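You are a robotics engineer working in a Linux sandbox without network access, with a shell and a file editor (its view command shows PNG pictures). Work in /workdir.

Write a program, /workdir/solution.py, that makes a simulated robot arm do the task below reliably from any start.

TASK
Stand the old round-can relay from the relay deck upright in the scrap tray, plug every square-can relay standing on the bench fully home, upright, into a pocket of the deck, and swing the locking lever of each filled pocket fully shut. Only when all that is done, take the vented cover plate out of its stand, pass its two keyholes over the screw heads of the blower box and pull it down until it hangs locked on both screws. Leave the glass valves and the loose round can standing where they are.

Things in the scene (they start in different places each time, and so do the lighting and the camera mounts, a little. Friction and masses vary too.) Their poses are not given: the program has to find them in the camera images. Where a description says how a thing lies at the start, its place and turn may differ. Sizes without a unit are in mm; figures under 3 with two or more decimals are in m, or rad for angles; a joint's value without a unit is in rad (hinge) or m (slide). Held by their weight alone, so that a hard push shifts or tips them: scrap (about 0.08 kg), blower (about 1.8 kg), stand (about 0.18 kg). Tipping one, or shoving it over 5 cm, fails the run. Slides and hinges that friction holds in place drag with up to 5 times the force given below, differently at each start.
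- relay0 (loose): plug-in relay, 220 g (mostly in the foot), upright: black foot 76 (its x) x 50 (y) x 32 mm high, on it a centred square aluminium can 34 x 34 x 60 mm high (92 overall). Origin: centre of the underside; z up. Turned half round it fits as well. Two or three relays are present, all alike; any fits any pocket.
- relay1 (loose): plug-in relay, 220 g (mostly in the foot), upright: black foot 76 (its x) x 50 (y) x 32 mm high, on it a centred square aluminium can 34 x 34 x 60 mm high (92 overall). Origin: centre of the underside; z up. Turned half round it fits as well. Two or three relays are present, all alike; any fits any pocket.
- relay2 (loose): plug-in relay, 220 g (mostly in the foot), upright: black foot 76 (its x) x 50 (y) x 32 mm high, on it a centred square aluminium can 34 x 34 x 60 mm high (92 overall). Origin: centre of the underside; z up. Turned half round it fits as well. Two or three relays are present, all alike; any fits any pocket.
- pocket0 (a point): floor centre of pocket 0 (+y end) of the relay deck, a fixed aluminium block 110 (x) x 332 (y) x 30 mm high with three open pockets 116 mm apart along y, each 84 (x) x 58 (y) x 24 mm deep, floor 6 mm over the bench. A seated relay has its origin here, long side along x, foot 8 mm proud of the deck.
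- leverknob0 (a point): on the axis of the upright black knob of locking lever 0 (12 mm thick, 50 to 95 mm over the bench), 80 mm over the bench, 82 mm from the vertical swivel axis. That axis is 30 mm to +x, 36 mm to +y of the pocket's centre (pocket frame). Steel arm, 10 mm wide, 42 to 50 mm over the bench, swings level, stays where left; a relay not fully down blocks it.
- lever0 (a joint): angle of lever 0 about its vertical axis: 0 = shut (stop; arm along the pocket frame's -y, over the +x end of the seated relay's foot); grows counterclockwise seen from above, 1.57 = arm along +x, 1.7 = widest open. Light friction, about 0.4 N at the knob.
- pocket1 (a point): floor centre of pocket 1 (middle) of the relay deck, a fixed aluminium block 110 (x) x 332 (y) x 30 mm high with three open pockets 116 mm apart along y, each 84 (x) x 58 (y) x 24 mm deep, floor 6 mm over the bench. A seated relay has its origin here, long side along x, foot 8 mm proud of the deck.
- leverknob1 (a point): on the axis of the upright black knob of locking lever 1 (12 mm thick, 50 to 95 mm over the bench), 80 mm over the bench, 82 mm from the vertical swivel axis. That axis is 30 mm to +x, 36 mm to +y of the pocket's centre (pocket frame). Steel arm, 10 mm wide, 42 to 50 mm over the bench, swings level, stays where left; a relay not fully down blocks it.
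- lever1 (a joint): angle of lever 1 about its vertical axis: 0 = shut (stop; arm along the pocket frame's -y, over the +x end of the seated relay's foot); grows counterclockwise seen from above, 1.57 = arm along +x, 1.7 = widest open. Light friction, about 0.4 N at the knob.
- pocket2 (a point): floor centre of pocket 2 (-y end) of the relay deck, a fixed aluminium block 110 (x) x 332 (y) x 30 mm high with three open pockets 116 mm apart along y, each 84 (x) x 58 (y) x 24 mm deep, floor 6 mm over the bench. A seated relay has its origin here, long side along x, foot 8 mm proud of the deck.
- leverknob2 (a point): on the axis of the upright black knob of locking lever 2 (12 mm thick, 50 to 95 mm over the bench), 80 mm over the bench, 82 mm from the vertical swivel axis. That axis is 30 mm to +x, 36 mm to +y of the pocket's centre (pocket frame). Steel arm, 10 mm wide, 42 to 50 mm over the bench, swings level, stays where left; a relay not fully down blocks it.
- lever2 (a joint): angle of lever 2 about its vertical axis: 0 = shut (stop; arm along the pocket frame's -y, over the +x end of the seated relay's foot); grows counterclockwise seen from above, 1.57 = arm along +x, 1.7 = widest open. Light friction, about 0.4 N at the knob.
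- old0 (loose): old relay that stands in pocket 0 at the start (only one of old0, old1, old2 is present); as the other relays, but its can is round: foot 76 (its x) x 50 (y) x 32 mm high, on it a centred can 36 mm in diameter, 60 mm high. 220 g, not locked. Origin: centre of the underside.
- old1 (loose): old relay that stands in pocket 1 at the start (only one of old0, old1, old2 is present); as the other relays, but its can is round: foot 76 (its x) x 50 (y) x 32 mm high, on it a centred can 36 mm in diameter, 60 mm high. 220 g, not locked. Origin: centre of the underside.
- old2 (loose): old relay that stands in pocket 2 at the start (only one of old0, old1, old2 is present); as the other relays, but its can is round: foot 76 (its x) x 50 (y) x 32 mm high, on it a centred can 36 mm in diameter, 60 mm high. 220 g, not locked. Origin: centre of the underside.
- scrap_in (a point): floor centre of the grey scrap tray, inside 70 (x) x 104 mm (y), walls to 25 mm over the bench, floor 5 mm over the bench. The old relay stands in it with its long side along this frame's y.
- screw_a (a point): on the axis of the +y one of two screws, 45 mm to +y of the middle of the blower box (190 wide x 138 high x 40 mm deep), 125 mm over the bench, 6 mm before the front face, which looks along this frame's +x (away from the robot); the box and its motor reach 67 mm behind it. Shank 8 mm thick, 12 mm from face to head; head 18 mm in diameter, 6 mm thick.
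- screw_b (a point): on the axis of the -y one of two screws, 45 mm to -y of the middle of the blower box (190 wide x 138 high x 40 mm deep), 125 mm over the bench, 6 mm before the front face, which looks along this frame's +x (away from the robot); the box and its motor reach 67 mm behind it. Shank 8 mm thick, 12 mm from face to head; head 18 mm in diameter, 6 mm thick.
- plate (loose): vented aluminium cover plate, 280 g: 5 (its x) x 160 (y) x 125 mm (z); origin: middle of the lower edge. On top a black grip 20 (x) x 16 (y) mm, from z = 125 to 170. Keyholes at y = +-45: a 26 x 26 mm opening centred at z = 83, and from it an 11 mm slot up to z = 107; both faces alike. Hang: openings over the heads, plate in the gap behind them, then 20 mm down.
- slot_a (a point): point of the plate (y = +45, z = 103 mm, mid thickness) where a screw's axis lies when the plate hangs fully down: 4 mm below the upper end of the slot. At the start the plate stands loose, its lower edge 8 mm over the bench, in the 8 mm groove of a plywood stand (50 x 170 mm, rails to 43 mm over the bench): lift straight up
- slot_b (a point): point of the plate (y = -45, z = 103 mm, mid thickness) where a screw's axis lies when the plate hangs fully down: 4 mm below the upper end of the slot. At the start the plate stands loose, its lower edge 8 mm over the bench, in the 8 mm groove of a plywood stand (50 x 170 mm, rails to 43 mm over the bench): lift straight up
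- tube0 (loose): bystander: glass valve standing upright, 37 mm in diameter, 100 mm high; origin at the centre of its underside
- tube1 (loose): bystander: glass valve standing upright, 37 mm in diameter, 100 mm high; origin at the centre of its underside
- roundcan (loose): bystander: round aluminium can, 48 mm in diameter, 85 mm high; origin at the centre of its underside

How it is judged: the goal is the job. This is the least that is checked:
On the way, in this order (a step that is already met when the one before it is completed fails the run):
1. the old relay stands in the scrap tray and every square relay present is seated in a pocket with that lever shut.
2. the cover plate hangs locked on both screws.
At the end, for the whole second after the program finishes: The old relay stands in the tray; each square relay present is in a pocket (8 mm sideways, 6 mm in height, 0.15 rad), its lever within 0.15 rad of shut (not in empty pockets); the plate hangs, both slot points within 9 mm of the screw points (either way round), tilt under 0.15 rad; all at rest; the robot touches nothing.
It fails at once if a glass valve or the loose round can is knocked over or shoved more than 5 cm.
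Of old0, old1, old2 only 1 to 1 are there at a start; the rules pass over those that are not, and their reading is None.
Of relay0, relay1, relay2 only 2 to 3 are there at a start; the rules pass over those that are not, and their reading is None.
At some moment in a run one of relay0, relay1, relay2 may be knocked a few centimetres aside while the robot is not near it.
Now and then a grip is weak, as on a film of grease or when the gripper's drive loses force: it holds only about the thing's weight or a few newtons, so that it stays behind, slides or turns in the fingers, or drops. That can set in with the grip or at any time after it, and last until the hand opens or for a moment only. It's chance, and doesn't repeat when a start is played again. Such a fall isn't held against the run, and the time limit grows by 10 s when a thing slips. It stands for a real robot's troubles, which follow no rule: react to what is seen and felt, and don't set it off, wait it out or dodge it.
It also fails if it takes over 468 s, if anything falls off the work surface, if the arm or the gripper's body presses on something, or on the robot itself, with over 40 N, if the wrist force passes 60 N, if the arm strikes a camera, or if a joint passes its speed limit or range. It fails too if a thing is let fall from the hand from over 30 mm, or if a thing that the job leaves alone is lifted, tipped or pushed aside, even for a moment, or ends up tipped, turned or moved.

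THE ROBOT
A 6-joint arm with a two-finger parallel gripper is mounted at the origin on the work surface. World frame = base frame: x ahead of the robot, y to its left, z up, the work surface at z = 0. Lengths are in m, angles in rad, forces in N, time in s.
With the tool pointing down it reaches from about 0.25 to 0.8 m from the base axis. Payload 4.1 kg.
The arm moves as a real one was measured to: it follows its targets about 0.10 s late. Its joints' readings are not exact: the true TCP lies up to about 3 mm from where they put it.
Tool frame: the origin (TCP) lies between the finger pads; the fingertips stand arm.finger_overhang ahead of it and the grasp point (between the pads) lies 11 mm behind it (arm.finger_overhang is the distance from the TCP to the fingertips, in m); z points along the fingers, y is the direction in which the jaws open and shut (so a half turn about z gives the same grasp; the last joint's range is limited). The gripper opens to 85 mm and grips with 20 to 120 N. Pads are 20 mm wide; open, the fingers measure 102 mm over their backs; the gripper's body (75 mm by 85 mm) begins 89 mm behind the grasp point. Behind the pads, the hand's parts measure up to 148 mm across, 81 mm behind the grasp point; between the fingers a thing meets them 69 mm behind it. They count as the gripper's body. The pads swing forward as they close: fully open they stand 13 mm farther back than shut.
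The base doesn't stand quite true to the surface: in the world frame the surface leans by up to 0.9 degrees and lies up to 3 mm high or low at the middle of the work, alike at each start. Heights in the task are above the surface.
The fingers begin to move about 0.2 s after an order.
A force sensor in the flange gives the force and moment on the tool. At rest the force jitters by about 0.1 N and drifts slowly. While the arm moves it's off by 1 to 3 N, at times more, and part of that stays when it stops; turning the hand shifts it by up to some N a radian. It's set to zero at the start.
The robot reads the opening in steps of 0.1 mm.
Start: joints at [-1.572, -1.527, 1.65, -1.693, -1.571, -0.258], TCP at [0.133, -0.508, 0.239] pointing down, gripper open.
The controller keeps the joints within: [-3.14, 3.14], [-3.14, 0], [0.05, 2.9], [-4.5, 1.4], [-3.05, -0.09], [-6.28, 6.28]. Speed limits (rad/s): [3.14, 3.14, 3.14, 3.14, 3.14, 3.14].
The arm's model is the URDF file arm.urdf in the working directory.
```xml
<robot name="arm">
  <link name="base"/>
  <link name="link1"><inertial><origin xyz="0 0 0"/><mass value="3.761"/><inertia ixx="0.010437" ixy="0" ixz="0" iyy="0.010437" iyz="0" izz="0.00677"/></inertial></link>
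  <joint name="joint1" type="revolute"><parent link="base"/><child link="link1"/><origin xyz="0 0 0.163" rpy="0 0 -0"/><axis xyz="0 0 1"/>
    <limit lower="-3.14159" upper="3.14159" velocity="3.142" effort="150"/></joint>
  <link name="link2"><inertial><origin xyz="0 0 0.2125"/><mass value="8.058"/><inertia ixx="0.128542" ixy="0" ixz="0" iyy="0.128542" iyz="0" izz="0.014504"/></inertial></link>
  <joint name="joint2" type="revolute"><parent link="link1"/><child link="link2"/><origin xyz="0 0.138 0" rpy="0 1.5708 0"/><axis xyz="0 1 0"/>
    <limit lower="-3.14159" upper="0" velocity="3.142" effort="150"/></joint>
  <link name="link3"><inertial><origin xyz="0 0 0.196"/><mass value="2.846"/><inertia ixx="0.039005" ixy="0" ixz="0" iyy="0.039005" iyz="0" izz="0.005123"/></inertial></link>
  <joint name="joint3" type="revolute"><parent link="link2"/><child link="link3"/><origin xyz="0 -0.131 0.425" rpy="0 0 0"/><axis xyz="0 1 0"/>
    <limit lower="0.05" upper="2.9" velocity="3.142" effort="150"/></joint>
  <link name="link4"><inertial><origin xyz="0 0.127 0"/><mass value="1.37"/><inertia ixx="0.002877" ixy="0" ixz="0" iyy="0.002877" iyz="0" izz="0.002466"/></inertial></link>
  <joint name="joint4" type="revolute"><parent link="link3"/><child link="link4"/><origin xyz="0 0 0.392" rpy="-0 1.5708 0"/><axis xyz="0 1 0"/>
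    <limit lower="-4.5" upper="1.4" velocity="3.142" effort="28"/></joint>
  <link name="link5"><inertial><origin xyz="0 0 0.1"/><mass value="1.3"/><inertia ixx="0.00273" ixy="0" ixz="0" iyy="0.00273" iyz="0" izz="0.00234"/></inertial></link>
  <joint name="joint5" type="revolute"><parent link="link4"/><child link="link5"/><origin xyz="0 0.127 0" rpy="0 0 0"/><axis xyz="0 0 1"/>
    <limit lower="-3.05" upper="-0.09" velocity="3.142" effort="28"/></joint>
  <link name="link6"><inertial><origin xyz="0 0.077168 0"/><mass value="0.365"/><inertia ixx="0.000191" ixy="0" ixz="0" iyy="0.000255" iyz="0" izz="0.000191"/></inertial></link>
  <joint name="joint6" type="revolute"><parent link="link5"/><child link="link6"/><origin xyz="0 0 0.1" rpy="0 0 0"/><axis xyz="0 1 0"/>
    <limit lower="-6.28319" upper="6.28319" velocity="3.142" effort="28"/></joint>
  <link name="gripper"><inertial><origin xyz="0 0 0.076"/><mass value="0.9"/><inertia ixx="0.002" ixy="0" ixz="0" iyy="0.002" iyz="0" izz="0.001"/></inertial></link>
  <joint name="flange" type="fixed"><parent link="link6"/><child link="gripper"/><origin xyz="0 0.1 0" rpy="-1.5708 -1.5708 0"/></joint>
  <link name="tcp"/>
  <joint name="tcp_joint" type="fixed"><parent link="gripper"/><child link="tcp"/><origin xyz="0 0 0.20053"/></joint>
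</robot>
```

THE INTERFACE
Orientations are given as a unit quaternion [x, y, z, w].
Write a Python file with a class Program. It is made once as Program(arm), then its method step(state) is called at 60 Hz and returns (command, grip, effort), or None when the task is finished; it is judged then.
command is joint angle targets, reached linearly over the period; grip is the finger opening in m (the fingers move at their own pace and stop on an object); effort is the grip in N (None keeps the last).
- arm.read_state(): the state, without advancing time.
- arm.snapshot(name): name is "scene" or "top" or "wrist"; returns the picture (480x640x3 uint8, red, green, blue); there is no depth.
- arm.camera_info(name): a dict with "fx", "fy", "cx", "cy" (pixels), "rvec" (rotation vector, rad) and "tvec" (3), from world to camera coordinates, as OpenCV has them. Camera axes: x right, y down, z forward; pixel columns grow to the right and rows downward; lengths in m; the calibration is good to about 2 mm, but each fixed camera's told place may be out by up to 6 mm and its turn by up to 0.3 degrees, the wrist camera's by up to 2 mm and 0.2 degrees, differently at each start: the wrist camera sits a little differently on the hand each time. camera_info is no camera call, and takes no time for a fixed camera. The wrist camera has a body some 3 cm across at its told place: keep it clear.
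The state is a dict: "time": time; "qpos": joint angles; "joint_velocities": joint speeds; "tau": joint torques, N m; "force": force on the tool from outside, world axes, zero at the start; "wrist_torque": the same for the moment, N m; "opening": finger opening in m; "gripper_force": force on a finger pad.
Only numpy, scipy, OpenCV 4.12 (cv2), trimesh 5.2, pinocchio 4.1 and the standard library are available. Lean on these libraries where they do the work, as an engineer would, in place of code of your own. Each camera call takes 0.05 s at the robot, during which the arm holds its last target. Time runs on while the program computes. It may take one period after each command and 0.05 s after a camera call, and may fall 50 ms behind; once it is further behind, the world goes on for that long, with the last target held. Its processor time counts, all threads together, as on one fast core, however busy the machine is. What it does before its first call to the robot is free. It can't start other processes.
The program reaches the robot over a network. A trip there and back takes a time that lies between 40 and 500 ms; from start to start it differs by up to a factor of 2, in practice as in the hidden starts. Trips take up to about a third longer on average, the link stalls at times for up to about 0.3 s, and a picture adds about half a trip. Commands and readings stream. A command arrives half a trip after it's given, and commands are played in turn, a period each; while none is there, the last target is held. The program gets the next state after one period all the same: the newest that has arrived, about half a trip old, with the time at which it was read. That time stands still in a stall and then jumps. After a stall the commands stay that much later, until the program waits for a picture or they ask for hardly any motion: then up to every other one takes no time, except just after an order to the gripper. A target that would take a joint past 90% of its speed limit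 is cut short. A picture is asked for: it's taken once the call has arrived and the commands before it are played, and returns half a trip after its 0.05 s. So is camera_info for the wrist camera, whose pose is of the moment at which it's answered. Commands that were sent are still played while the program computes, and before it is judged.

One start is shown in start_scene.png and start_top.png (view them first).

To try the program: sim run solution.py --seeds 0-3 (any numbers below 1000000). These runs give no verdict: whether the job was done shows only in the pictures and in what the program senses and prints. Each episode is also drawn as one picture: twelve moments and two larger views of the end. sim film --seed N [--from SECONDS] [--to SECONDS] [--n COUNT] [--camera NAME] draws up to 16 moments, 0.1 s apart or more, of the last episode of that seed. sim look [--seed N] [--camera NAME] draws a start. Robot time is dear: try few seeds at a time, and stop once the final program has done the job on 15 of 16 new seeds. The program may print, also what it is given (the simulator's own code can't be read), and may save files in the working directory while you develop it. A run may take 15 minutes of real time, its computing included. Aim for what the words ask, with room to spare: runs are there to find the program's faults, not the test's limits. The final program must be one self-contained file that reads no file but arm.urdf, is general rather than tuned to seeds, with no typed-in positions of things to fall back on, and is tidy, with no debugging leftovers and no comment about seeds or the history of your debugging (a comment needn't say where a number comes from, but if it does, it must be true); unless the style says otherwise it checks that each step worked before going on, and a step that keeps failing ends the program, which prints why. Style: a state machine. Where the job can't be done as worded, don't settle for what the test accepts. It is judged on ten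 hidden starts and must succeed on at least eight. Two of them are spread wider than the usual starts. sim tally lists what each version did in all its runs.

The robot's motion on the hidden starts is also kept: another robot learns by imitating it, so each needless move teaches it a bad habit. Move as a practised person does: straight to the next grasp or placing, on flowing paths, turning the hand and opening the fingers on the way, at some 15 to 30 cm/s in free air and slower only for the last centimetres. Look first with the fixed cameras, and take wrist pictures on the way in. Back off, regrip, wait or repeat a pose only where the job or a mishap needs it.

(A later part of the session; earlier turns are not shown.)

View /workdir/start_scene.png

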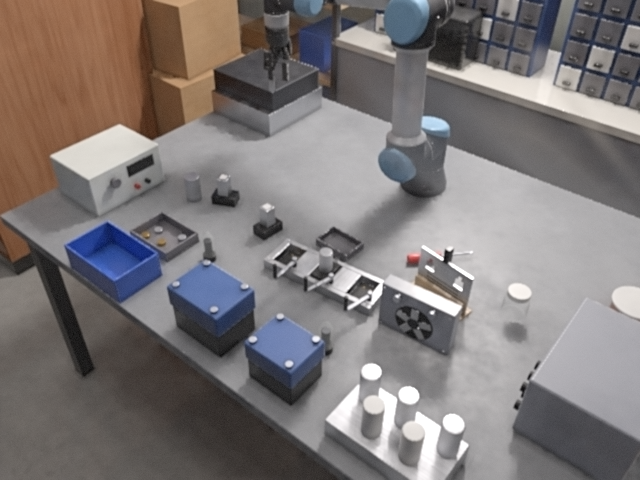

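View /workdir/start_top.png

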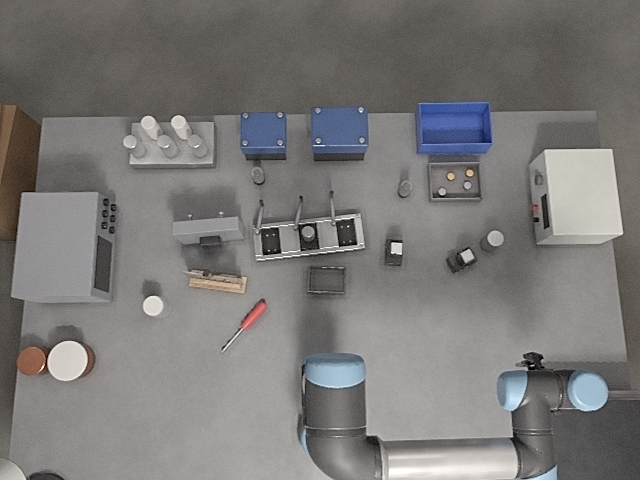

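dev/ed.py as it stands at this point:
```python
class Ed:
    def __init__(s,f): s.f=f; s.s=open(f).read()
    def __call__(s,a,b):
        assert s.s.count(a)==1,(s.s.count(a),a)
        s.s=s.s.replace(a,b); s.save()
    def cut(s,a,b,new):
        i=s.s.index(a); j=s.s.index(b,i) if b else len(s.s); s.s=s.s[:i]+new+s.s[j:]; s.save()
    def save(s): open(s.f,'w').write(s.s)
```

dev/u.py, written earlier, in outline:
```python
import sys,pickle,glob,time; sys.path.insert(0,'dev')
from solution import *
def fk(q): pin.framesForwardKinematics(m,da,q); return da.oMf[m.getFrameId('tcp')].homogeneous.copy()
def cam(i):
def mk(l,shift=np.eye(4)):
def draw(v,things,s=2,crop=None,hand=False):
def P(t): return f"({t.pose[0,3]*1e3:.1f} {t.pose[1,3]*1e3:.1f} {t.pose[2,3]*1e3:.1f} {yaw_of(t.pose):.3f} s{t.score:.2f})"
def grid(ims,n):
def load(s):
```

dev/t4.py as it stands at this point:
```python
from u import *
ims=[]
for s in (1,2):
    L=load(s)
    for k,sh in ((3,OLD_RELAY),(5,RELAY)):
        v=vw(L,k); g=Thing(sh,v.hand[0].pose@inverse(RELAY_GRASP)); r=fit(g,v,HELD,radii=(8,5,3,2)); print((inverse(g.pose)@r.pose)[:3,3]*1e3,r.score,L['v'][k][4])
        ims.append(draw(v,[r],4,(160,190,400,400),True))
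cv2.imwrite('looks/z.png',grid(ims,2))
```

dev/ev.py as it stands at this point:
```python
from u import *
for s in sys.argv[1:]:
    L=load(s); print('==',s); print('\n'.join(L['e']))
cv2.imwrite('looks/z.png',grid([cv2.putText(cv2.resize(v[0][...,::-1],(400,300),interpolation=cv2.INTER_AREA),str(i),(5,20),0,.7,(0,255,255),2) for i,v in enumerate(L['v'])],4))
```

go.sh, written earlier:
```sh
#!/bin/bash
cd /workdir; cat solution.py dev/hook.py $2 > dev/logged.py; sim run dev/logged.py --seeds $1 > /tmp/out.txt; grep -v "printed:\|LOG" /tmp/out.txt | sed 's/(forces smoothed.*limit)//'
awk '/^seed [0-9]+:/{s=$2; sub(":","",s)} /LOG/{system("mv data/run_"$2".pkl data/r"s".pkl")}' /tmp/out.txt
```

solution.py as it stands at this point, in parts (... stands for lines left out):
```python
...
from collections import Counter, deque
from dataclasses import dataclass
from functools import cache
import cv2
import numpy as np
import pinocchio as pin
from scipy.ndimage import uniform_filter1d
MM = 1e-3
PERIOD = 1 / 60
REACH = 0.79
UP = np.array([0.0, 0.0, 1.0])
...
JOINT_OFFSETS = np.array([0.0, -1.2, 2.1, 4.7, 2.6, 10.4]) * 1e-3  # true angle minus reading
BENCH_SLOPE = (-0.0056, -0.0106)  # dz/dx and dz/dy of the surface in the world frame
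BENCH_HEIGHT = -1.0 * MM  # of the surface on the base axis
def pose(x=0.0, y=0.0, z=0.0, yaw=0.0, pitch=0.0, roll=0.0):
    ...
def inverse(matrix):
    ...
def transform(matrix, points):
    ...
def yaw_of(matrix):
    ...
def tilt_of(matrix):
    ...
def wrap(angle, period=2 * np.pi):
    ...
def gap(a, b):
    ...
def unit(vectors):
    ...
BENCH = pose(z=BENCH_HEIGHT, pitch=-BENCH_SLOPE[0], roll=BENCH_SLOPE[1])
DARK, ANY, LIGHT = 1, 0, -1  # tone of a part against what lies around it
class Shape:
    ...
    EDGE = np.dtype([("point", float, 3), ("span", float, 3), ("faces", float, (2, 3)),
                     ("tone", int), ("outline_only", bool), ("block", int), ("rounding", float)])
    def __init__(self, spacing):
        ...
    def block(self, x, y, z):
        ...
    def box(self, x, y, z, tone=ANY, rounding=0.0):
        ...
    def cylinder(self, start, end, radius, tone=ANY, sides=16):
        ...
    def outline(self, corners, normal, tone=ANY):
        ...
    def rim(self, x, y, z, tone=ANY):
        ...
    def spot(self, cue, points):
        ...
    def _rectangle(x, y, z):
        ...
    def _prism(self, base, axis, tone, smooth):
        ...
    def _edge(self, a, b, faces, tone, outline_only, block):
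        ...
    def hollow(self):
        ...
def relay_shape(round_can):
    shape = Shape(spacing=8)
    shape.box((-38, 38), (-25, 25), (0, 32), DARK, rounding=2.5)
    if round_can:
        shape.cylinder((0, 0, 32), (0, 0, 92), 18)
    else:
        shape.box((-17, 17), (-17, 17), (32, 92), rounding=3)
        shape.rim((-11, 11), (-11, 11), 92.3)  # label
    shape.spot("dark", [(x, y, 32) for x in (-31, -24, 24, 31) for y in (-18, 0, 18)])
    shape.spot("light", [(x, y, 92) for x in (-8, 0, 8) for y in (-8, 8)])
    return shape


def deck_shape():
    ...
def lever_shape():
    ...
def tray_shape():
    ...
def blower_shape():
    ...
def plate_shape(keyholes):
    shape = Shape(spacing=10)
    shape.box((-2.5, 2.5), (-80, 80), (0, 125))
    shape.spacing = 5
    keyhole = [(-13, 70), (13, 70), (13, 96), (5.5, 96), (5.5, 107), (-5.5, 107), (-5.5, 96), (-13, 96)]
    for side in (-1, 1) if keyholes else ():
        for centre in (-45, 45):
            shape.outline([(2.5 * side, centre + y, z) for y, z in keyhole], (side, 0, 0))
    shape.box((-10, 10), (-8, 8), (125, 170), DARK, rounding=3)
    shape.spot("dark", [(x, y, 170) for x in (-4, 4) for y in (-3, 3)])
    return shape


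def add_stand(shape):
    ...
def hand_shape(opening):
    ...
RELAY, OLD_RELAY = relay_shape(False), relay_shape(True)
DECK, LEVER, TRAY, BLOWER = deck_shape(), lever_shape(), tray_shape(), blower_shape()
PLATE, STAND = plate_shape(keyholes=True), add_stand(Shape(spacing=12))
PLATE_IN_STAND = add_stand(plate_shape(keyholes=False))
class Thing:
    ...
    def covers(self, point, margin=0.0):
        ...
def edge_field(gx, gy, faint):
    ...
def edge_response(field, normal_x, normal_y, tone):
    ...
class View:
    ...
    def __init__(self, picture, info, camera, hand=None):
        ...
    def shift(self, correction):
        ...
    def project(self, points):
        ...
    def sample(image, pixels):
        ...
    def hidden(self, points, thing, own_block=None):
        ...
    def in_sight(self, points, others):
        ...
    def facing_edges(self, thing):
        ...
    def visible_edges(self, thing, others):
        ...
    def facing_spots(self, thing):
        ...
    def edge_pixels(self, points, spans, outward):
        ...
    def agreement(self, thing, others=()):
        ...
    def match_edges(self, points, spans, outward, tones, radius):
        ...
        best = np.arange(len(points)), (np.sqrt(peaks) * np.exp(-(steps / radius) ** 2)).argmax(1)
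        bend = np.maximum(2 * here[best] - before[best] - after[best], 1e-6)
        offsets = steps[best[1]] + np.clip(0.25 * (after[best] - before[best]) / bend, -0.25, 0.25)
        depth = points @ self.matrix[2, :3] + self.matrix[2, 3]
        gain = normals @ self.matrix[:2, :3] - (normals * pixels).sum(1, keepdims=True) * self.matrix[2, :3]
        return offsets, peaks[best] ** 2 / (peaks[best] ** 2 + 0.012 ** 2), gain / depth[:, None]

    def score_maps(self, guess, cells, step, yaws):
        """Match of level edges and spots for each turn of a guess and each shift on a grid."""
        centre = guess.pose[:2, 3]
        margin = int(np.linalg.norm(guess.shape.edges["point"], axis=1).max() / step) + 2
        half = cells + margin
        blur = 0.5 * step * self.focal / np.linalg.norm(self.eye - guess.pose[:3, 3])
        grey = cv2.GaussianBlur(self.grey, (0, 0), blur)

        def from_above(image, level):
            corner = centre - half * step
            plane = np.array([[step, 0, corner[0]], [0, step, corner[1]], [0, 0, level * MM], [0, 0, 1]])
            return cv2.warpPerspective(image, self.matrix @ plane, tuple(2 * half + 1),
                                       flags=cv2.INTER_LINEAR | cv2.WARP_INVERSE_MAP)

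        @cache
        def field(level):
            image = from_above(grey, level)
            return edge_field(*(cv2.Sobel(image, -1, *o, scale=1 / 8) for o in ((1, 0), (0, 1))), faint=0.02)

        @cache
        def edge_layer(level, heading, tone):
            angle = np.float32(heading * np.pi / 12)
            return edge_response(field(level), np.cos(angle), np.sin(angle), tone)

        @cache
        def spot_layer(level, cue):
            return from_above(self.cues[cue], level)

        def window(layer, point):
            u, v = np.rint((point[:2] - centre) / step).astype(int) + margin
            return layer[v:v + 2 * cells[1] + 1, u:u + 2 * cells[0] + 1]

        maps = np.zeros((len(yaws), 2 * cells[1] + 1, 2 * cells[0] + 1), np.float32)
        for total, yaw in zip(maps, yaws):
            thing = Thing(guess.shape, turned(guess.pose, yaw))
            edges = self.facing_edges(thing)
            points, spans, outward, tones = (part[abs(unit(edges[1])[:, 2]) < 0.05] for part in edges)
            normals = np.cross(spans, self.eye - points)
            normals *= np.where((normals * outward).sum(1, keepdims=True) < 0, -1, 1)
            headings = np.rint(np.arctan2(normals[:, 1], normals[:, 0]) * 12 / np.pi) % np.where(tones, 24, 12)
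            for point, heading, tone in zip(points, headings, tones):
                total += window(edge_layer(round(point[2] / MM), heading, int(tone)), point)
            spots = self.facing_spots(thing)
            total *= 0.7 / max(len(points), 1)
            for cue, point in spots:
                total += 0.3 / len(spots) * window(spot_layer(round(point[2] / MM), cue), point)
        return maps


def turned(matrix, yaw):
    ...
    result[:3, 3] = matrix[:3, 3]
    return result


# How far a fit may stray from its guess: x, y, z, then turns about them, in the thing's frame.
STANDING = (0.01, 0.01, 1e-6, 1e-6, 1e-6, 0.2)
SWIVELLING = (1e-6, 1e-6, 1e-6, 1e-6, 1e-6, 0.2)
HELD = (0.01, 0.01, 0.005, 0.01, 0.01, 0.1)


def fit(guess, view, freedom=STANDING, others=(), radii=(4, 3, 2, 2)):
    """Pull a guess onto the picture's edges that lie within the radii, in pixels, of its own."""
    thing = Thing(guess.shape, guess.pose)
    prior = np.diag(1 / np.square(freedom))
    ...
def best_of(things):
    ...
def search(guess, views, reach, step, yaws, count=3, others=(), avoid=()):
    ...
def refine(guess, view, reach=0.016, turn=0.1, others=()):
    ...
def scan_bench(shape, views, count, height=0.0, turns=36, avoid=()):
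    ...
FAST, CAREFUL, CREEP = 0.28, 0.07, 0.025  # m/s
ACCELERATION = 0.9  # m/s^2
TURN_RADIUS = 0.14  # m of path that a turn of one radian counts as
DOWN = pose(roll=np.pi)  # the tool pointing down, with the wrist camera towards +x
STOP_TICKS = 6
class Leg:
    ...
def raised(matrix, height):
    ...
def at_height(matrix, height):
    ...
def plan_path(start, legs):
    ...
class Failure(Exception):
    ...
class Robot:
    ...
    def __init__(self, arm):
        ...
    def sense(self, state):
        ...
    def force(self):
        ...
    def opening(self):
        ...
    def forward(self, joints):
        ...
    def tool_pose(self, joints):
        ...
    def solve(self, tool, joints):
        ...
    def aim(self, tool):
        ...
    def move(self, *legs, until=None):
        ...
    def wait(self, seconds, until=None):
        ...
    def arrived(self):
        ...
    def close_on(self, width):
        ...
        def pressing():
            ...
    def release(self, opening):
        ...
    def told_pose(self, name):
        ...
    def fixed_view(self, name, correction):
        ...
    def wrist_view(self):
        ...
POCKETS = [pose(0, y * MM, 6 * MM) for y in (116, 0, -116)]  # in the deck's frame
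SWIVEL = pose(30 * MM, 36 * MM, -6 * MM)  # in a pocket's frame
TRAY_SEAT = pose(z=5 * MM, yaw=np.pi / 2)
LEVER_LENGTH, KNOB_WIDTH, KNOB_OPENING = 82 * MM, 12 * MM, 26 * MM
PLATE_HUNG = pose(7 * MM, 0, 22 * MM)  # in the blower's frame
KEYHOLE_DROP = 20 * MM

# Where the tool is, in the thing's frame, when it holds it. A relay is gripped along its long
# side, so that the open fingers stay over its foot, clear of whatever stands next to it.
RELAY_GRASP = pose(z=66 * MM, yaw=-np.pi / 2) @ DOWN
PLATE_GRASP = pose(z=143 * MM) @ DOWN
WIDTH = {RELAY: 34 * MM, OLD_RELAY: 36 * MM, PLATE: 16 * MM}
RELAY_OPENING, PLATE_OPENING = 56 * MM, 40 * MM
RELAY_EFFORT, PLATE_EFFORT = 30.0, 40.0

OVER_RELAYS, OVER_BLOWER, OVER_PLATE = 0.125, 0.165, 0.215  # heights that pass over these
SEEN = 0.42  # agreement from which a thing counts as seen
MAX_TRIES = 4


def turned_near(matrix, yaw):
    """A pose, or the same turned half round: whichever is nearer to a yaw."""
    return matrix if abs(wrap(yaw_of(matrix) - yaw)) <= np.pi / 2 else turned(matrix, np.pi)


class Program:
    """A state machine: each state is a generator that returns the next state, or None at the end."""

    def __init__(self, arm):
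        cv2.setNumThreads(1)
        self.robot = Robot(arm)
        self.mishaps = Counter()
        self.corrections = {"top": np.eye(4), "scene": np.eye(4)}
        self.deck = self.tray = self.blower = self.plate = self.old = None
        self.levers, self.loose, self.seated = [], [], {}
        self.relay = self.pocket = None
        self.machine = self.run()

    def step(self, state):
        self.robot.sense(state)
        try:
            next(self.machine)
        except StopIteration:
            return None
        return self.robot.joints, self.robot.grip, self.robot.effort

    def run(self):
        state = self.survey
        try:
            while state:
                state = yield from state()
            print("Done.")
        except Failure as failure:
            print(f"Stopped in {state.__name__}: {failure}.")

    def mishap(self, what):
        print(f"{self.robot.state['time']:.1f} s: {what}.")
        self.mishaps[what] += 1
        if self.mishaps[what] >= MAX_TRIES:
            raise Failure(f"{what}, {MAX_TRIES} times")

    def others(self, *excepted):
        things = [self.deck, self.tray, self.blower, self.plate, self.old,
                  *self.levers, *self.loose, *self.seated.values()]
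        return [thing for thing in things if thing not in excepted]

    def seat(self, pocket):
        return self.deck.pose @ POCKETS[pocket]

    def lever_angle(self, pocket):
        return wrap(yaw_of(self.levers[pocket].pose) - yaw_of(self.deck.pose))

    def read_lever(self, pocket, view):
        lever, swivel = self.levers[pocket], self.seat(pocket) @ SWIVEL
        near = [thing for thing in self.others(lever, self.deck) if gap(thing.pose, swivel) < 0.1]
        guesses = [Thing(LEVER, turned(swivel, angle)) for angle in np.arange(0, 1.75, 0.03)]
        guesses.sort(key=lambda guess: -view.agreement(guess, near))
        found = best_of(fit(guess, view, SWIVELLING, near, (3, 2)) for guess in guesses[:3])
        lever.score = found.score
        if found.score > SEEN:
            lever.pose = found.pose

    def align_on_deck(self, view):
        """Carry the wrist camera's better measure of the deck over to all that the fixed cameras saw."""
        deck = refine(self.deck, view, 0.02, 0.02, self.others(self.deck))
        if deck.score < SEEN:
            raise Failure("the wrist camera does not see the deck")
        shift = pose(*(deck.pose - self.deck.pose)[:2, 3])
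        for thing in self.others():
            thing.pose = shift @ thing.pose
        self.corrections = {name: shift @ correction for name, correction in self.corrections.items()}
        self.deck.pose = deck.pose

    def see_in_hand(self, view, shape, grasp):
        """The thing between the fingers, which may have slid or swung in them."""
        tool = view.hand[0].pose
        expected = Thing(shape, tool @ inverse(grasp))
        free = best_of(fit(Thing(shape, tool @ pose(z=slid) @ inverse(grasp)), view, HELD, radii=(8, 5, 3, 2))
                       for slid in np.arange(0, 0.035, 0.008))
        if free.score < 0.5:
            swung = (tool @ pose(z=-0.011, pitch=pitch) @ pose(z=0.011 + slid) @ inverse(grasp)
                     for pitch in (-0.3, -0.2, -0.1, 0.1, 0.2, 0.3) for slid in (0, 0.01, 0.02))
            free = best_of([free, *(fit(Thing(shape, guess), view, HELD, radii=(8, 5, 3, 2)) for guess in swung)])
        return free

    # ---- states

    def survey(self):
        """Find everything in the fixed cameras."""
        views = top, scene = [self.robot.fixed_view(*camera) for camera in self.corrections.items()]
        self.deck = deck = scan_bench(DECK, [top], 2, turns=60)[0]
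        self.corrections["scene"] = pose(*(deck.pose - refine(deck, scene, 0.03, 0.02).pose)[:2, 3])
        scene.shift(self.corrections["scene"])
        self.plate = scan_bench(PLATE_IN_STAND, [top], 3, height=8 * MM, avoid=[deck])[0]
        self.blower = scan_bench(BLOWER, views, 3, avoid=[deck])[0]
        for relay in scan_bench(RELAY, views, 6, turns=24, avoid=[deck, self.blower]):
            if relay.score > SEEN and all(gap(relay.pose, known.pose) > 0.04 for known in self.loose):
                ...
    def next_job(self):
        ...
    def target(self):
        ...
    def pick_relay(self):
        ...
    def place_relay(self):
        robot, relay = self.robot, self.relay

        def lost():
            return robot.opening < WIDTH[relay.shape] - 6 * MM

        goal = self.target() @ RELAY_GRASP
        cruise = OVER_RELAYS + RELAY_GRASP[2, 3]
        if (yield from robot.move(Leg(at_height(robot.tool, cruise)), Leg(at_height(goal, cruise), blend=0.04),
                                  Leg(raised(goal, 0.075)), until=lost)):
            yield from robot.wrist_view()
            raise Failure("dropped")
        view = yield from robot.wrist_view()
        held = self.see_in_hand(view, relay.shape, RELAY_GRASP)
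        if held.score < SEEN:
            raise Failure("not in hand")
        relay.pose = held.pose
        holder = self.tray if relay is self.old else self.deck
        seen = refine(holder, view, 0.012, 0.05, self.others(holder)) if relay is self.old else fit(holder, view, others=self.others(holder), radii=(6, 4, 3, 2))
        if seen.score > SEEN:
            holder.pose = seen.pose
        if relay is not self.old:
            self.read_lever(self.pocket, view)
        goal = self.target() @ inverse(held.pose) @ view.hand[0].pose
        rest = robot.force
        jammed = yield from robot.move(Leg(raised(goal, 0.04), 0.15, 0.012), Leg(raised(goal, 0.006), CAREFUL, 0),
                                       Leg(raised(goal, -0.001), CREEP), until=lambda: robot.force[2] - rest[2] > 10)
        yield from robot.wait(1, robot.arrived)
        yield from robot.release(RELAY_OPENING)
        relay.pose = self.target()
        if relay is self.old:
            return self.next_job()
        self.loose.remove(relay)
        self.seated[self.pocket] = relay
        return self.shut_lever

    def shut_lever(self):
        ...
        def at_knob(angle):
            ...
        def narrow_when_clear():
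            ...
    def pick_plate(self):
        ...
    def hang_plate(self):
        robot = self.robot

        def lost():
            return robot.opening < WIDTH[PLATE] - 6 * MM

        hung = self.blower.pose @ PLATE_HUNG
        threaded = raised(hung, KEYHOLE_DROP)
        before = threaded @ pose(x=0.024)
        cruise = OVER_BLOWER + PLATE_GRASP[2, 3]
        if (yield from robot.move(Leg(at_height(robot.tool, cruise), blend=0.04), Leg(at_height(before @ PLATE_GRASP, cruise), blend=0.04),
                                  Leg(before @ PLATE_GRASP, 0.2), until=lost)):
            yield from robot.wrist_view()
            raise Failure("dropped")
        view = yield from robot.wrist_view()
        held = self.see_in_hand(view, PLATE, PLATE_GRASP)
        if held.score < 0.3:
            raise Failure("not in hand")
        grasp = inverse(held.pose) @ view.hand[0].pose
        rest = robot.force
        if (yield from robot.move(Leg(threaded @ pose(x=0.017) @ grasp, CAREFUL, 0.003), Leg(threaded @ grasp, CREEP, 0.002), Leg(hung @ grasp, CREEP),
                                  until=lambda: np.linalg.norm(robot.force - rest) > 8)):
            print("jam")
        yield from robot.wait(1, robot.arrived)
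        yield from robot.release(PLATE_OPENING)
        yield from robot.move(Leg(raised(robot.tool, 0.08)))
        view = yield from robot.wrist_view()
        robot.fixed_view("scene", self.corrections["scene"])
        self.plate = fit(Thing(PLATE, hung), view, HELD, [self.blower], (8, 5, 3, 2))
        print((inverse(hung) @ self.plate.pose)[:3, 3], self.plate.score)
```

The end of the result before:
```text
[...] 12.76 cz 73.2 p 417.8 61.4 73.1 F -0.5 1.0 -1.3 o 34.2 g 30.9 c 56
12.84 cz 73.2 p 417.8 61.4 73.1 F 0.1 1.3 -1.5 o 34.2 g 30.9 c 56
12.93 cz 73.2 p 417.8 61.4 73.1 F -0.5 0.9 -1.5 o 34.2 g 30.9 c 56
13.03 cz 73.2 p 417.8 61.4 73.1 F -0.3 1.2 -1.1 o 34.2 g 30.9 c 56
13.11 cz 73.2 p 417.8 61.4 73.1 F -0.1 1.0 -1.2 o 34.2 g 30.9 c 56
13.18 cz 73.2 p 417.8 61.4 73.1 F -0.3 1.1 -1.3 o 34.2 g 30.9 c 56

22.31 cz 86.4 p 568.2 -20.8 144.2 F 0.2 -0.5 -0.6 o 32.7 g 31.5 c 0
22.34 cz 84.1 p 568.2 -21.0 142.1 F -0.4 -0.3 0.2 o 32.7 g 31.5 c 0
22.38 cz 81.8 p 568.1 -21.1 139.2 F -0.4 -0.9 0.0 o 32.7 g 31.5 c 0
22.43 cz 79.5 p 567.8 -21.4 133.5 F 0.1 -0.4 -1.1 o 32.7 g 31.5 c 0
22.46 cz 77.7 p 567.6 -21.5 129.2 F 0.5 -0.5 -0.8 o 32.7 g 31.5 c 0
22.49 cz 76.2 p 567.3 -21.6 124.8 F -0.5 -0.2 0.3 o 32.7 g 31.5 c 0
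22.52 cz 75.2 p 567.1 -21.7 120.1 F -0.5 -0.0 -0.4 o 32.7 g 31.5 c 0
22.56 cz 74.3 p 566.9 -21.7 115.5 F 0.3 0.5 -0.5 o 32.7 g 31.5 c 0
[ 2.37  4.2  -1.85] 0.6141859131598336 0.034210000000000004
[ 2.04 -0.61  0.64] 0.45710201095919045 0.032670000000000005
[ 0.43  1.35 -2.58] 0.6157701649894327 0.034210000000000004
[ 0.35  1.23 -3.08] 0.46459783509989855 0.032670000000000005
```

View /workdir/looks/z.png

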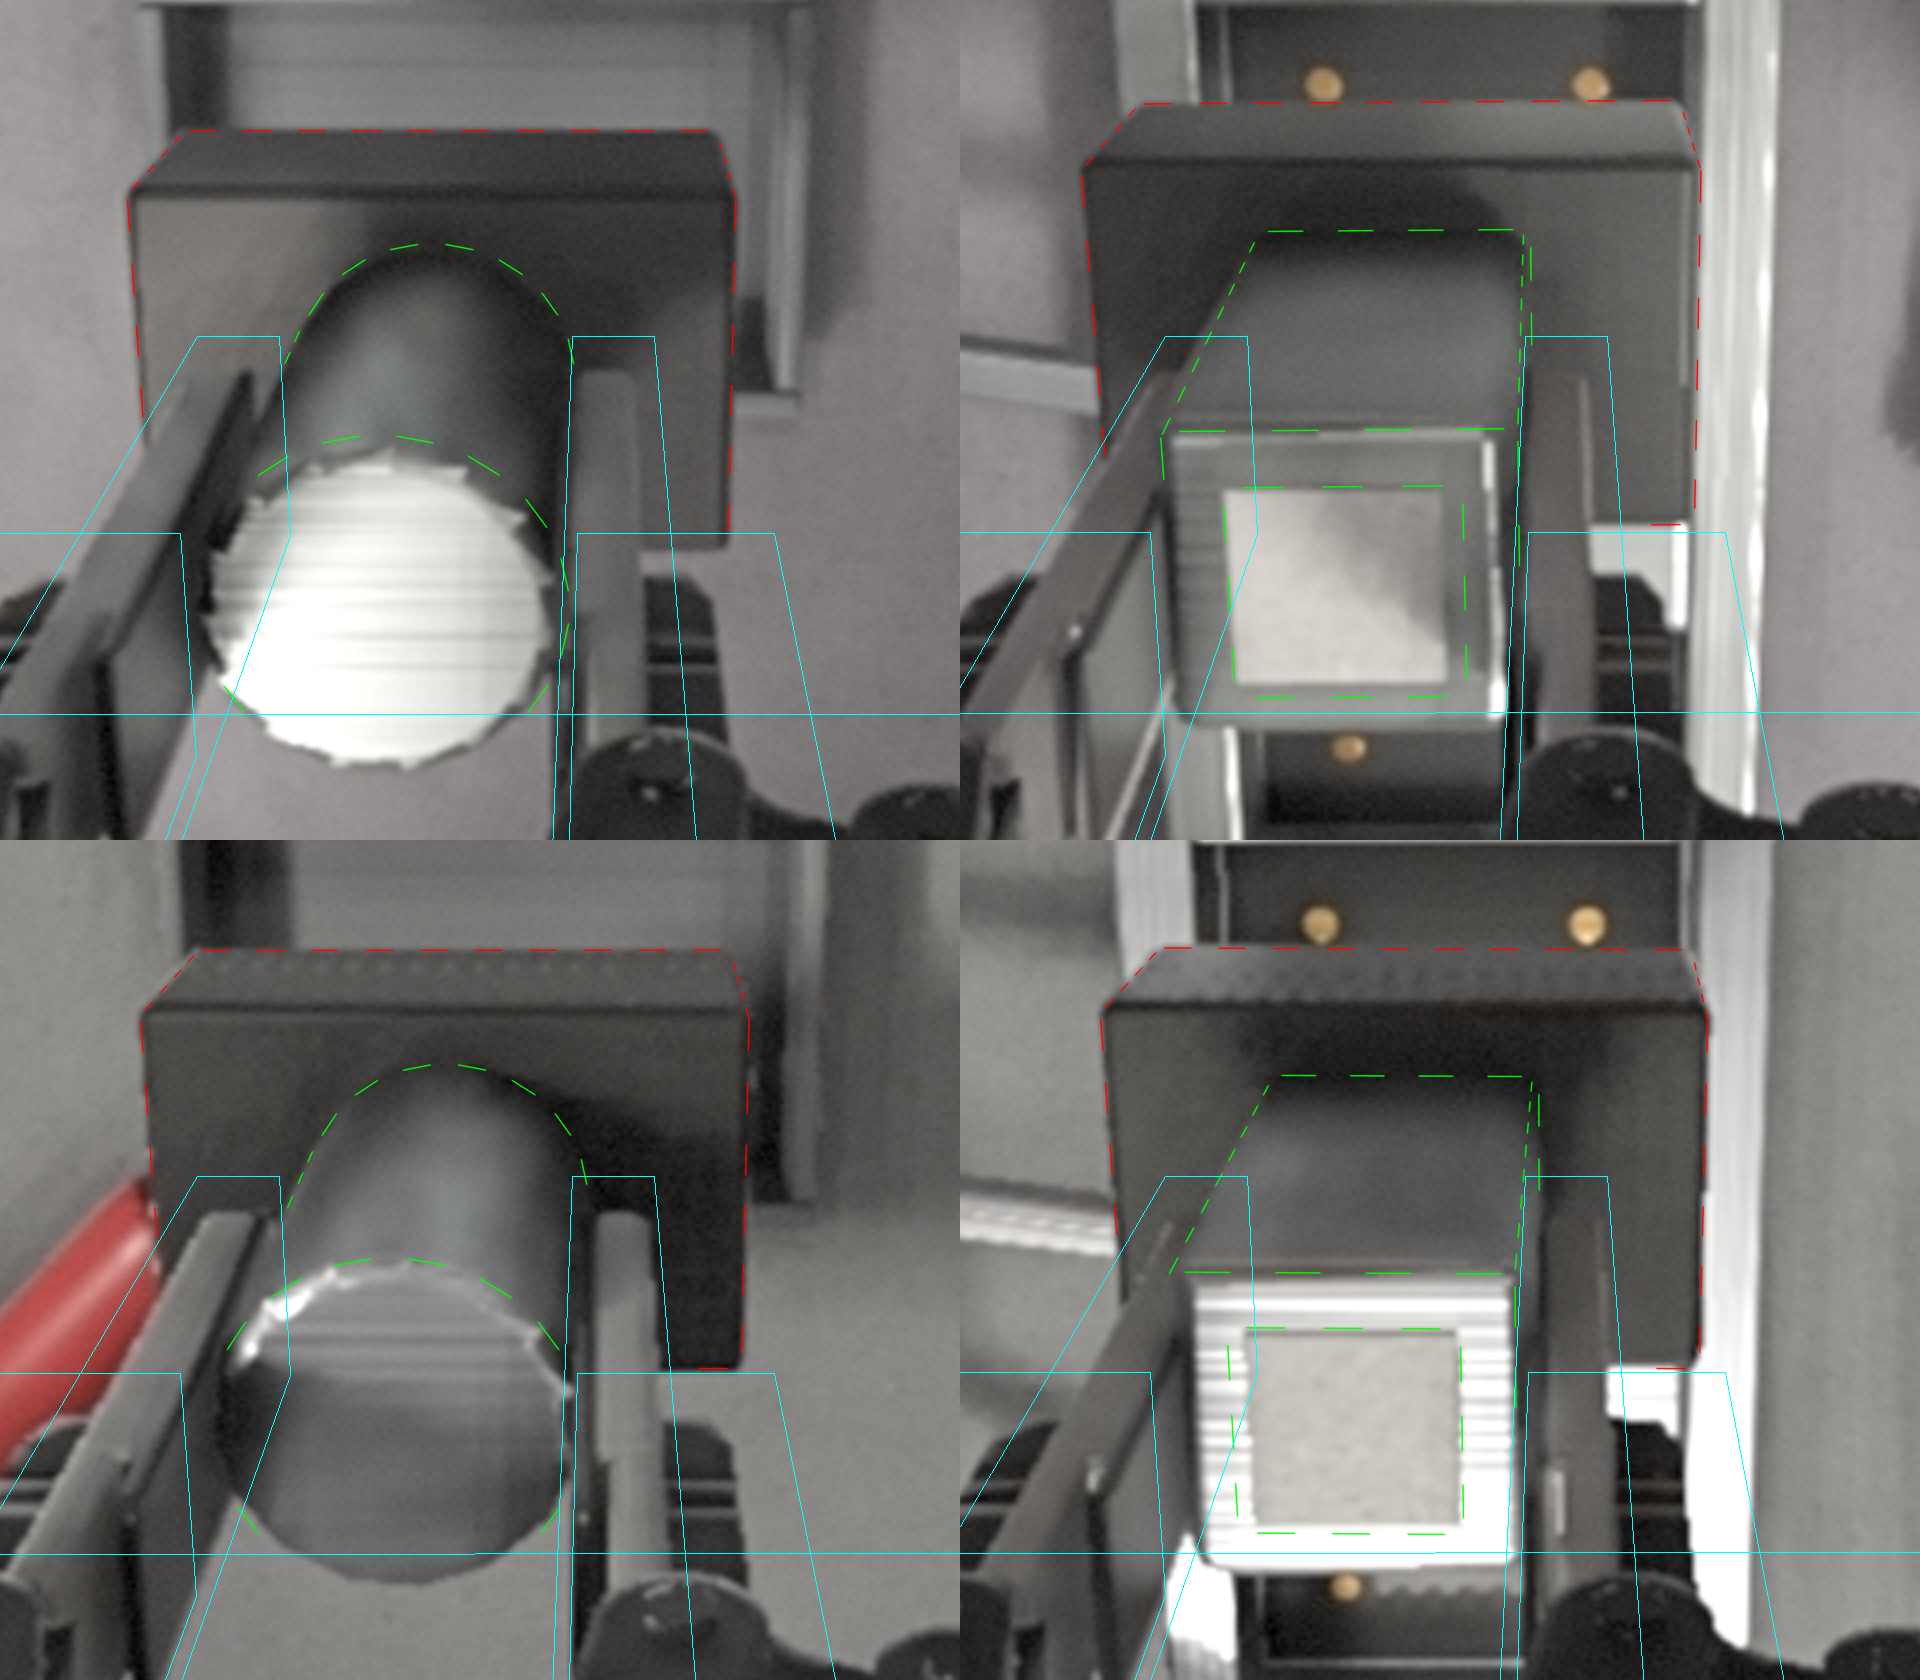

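```bash
cd /workdir; python3 - <<'E'
import sys; sys.path.insert(0,'dev')
from ed import Ed
R=Ed('solution.py')
R("        shape.rim((-11, 11), (-11, 11), 92.3)  # label","        shape.spacing = 5\n        shape.rim((-10, 10), (-10, 10), 92.5)  # label")
R("(0, 0, 92), 18)","(0, 0, 92), 17.5, sides=24)")
R("    def score_maps(",'''    def snugness(self, thing, others=()):
        """The share of a thing's edges that lie right on the strongest edge around them."""
        edges = self.visible_edges(thing, others)
        if len(edges[0]) < 8:
            return 0.0
        offsets, weights, _ = self.match_edges(*edges, radius=8)
        return float(np.mean(weights ** 2 * np.exp(-(offsets / 1.5) ** 2)))

    def score_maps(''')
R("HELD = (0.01, 0.01, 0.005, 0.01, 0.01, 0.1)","LEVEL = (0.01, 0.01, 0.005, 1e-6, 1e-6, 0.1)\nFREE = (0.01, 0.01, 0.005, 0.05, 0.05, 0.1)")
R.cut("    def see_in_hand","    # ---- states",'''    def see_in_hand(self, view, shape, grasp):
        """The thing between the fingers, scored by snugness. It may have slid or swung in them."""
        def best_fit(freedom, slides, pitches):
            fits = [fit(Thing(shape, view.hand[0].pose @ pose(z=-0.011, pitch=pitch) @ pose(x, 0, 0.011 + slid)
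                              @ inverse(grasp)), view, freedom, radii=(10, 6, 3, 2))
                    for x, slid in slides for pitch in pitches]
            return best_of(Thing(shape, thing.pose, view.snugness(thing)) for thing in fits)

        held = best_fit(LEVEL, [(0, 0), (-0.003, 0), (0.003, 0)], [0])
        if held.score < SNUG:
            slides = [(x, slid) for x in (-0.005, 0, 0.005) for slid in np.arange(0, 0.035, 0.008)]
            held = best_of([held, best_fit(LEVEL, slides, [0])])
        if held.score < SNUG:
            swung = best_fit(FREE, slides[::2], [-0.3, -0.18, -0.07, 0.07, 0.18, 0.3])
            if swung.score > held.score + 0.08:
                held = swung
        return held

''')
R("MAX_TRIES = 4","SNUG = 0.55  # snugness from which no better fit is looked for\nMAX_TRIES = 4")
R("30.0, 40.0","20.0, 30.0")
R("        if held.score < SEEN:\n","        if held.score < 0.3:\n")
R("Leg(raised(goal, -0.001), CREEP)","Leg(goal, CREEP)")
R("view, HELD, [self.blower]","view, FREE, [self.blower]")
R("{RELAY: 34 * MM, OLD_RELAY: 36 * MM, PLATE: 16 * MM}","{RELAY: 33 * MM, OLD_RELAY: 34.5 * MM, PLATE: 15 * MM}  # opening read with the pads pressed on")
E
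cat > dev/t4.py <<'E'
from u import *
for s in (1,2):
    L=load(s)
    for k,sh in ((3,OLD_RELAY),(5,RELAY)):
        v=vw(L,k); g=Thing(sh,v.hand[0].pose@inverse(RELAY_GRASP)); r=Program.see_in_hand(None,v,sh,RELAY_GRASP); print((inverse(g.pose)@r.pose)[:3,3]*1e3,tilt_of(r.pose),r.score)
        print([(round(tilt_of(t.pose),2).item(),round(v.snugness(t),2)) for p in (-.2,-.1,0,.1,.2) for t in [fit(Thing(sh,v.hand[0].pose@pose(pitch=p)@inverse(RELAY_GRASP)),v,FREE,radii=(10,6,3,2))]])
E
python3 dev/t4.py; dev/go.sh 1-2; python3 dev/ev.py 2 1
```

View /workdir/looks/z.png

```text
[ 2.11  3.89 -0.94] 0.0006082491559844941 0.6580629627366031
[(0.2, 0.42), (0.05, 0.61), (0.03, 0.67), (0.13, 0.33), (0.19, 0.43)]
[ 1.94 -0.39  0.72] 0.0004537574718325287 0.6382712689447095
[(0.15, 0.51), (0.11, 0.51), (0.0, 0.65), (0.01, 0.65), (0.23, 0.45)]
[ 0.57  1.6  -3.07] 0.00041842652030726256 0.6050111689109849
[(0.17, 0.45), (0.14, 0.48), (0.0, 0.6), (0.05, 0.37), (0.15, 0.34)]
[ 0.62  1.25 -2.51] 0.0005810486022248778 0.6080179843834238
[(0.14, 0.51), (0.1, 0.52), (0.01, 0.58), (0.02, 0.58), (0.23, 0.47)]
seed 1: ran (73.26 s, 1.97 s of it while the program computed)
  peaks : {'wrist_N': 59.85, 'joint_speed': 0.58}
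    [-0.00298194 -0.00415816 -0.01081938] -0.1343652316708979
    Done.
seed 2: ran (54.42 s, 1.82 s of it while the program computed)
  peaks : {'wrist_N': 8.66, 'joint_speed': 0.56}
    [-0.00040272 -0.00029069 -0.00041151] 0.6971319484420191
    Done.
seed 1 drawn, picture: /workdir/pics/film_30_1.png
seed 2 drawn, picture: /workdir/pics/film_30_2.png
2 run
== 2
  view 0 t=0.24 fixed
  view 1 t=0.24 fixed
   refine DECK(561.1 87.2 -0.0 r0.000 p0.000 y-0.095 s0.49) moved 10.3
0.24 survey
2.73 pick_relay
  view 2 t=6.65 lag 0.02
   refine DECK(558.3 79.9 -0.0 r-0.000 p0.000 y-0.098 s0.87) moved 8.1
   refine OLD_RELAY(557.8 78.5 6.0 r0.000 p0.000 y-0.095 s0.53) moved 2.1
8.38 place_relay
  view 3 t=10.97 lag 0.15
   inhand OLD_RELAY(0.5 1.6 -2.8 r-0.000 p0.000 y0.005 s0.61)
   refine TRAY(417.1 72.3 -0.0 r0.000 p-0.000 y-0.023 s0.54) moved 2.9
13.24 pick_relay
  view 4 t=16.23 lag 0.03
   refine RELAY(510.4 -291.1 -0.0 r-0.000 p-0.000 y-0.776 s0.83) moved 1.3
17.97 place_relay
  view 5 t=20.59 lag 0.22
   inhand RELAY(0.6 1.0 -1.8 r0.000 p0.000 y-0.004 s0.58)
   lever 2 1.454 s0.61
22.81 shut_lever
26.62 pick_relay
  view 6 t=28.86 lag 0.00
   refine RELAY(601.4 -269.1 0.0 r-0.000 p0.000 y-1.277 s0.82) moved 1.6
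30.55 place_relay
  view 7 t=33.67 lag 0.29
   inhand RELAY(0.5 0.5 -1.7 r-0.000 p0.000 y-0.003 s0.71)
   lever 1 1.186 s0.64
35.98 shut_lever
39.51 pick_plate
  view 8 t=42.59 lag 0.02
  view 9 t=42.59 fixed
   lever 0 1.211 s0.68
   lever 1 -0.001 s0.67
   lever 2 0.051 s0.67
   refine BLOWER(531.7 415.5 0.0 r-0.000 p0.000 y0.117 s0.67) moved 4.3
   refine PLATE_IN_STAND(390.2 308.1 8.0 r-0.000 p-0.000 y-0.369 s0.79) moved 3.0
45.39 hang_plate
  view 10 t=48.28 lag 0.35
   inhand PLATE(0.4 0.0 -0.6 r-0.000 p0.000 y-0.004 s0.74)
  view 11 t=52.41 lag 0.01
  view 12 t=52.41 fixed
51.78 None
== 1
  view 0 t=0.22 fixed
  view 1 t=0.22 fixed
   refine DECK(560.3 97.7 -0.0 r-0.000 p0.000 y0.115 s0.51) moved 14.5
0.22 survey
3.08 pick_relay
  view 2 t=7.36 lag 0.02
   refine DECK(555.4 94.7 -0.0 r-0.000 p0.000 y0.111 s0.86) moved 12.1
   refine OLD_RELAY(540.1 205.9 6.0 r0.000 p0.000 y0.107 s0.51) moved 5.4
9.19 place_relay
  view 3 t=12.12 lag 0.24
   inhand OLD_RELAY(2.4 4.1 -1.3 r-0.000 p0.000 y0.003 s0.63)
   refine TRAY(421.8 -14.7 0.0 r-0.000 p-0.000 y-0.020 s0.49) moved 6.0
14.62 pick_relay
  view 4 t=16.87 lag 0.01
   refine RELAY(387.6 -190.4 0.0 r-0.000 p-0.000 y1.853 s0.75) moved 6.4
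18.67 place_relay
  view 5 t=21.73 lag 0.18
   inhand RELAY(2.0 -0.4 0.7 r0.000 p0.000 y-0.000 s0.63)
   lever 2 1.413 s0.67
24.63 shut_lever
28.12 pick_relay
  view 6 t=30.68 lag 0.01
   refine RELAY(476.0 -315.3 -0.0 r-0.000 p0.000 y1.181 s0.69) moved 2.8
32.51 place_relay
  view 7 t=35.85 lag 0.23
   inhand RELAY(2.1 0.6 -0.3 r-0.000 p0.000 y0.006 s0.60)
   lever 1 1.483 s0.73
38.73 shut_lever
42.42 pick_relay
  view 8 t=45.69 lag 0.01
   refine RELAY(506.8 -443.5 -0.0 r0.000 p-0.000 y-1.211 s0.74) moved 6.2
47.57 place_relay
  view 9 t=51.77 lag 0.30
   inhand RELAY(2.1 0.3 -3.6 r0.000 p0.000 y0.001 s0.66)
   lever 0 1.203 s0.79
54.34 shut_lever
57.56 pick_plate
  view 10 t=60.56 lag 0.01
  view 11 t=60.56 fixed
   lever 0 0.000 s0.37
   lever 1 -0.001 s0.38
   lever 2 0.019 s0.42
   refine BLOWER(482.9 443.8 -0.0 r0.000 p-0.000 y0.418 s0.27) moved 13.6
   refine PLATE_IN_STAND(397.5 242.3 8.0 r0.000 p0.000 y0.443 s0.73) moved 6.4
63.64 hang_plate
  view 12 t=66.89 lag 0.38
   inhand PLATE(-0.2 2.1 0.0 r0.000 p0.000 y0.002 s0.71)
  view 13 t=71.10 lag 0.01
  view 14 t=71.10 fixed
70.48 None
```

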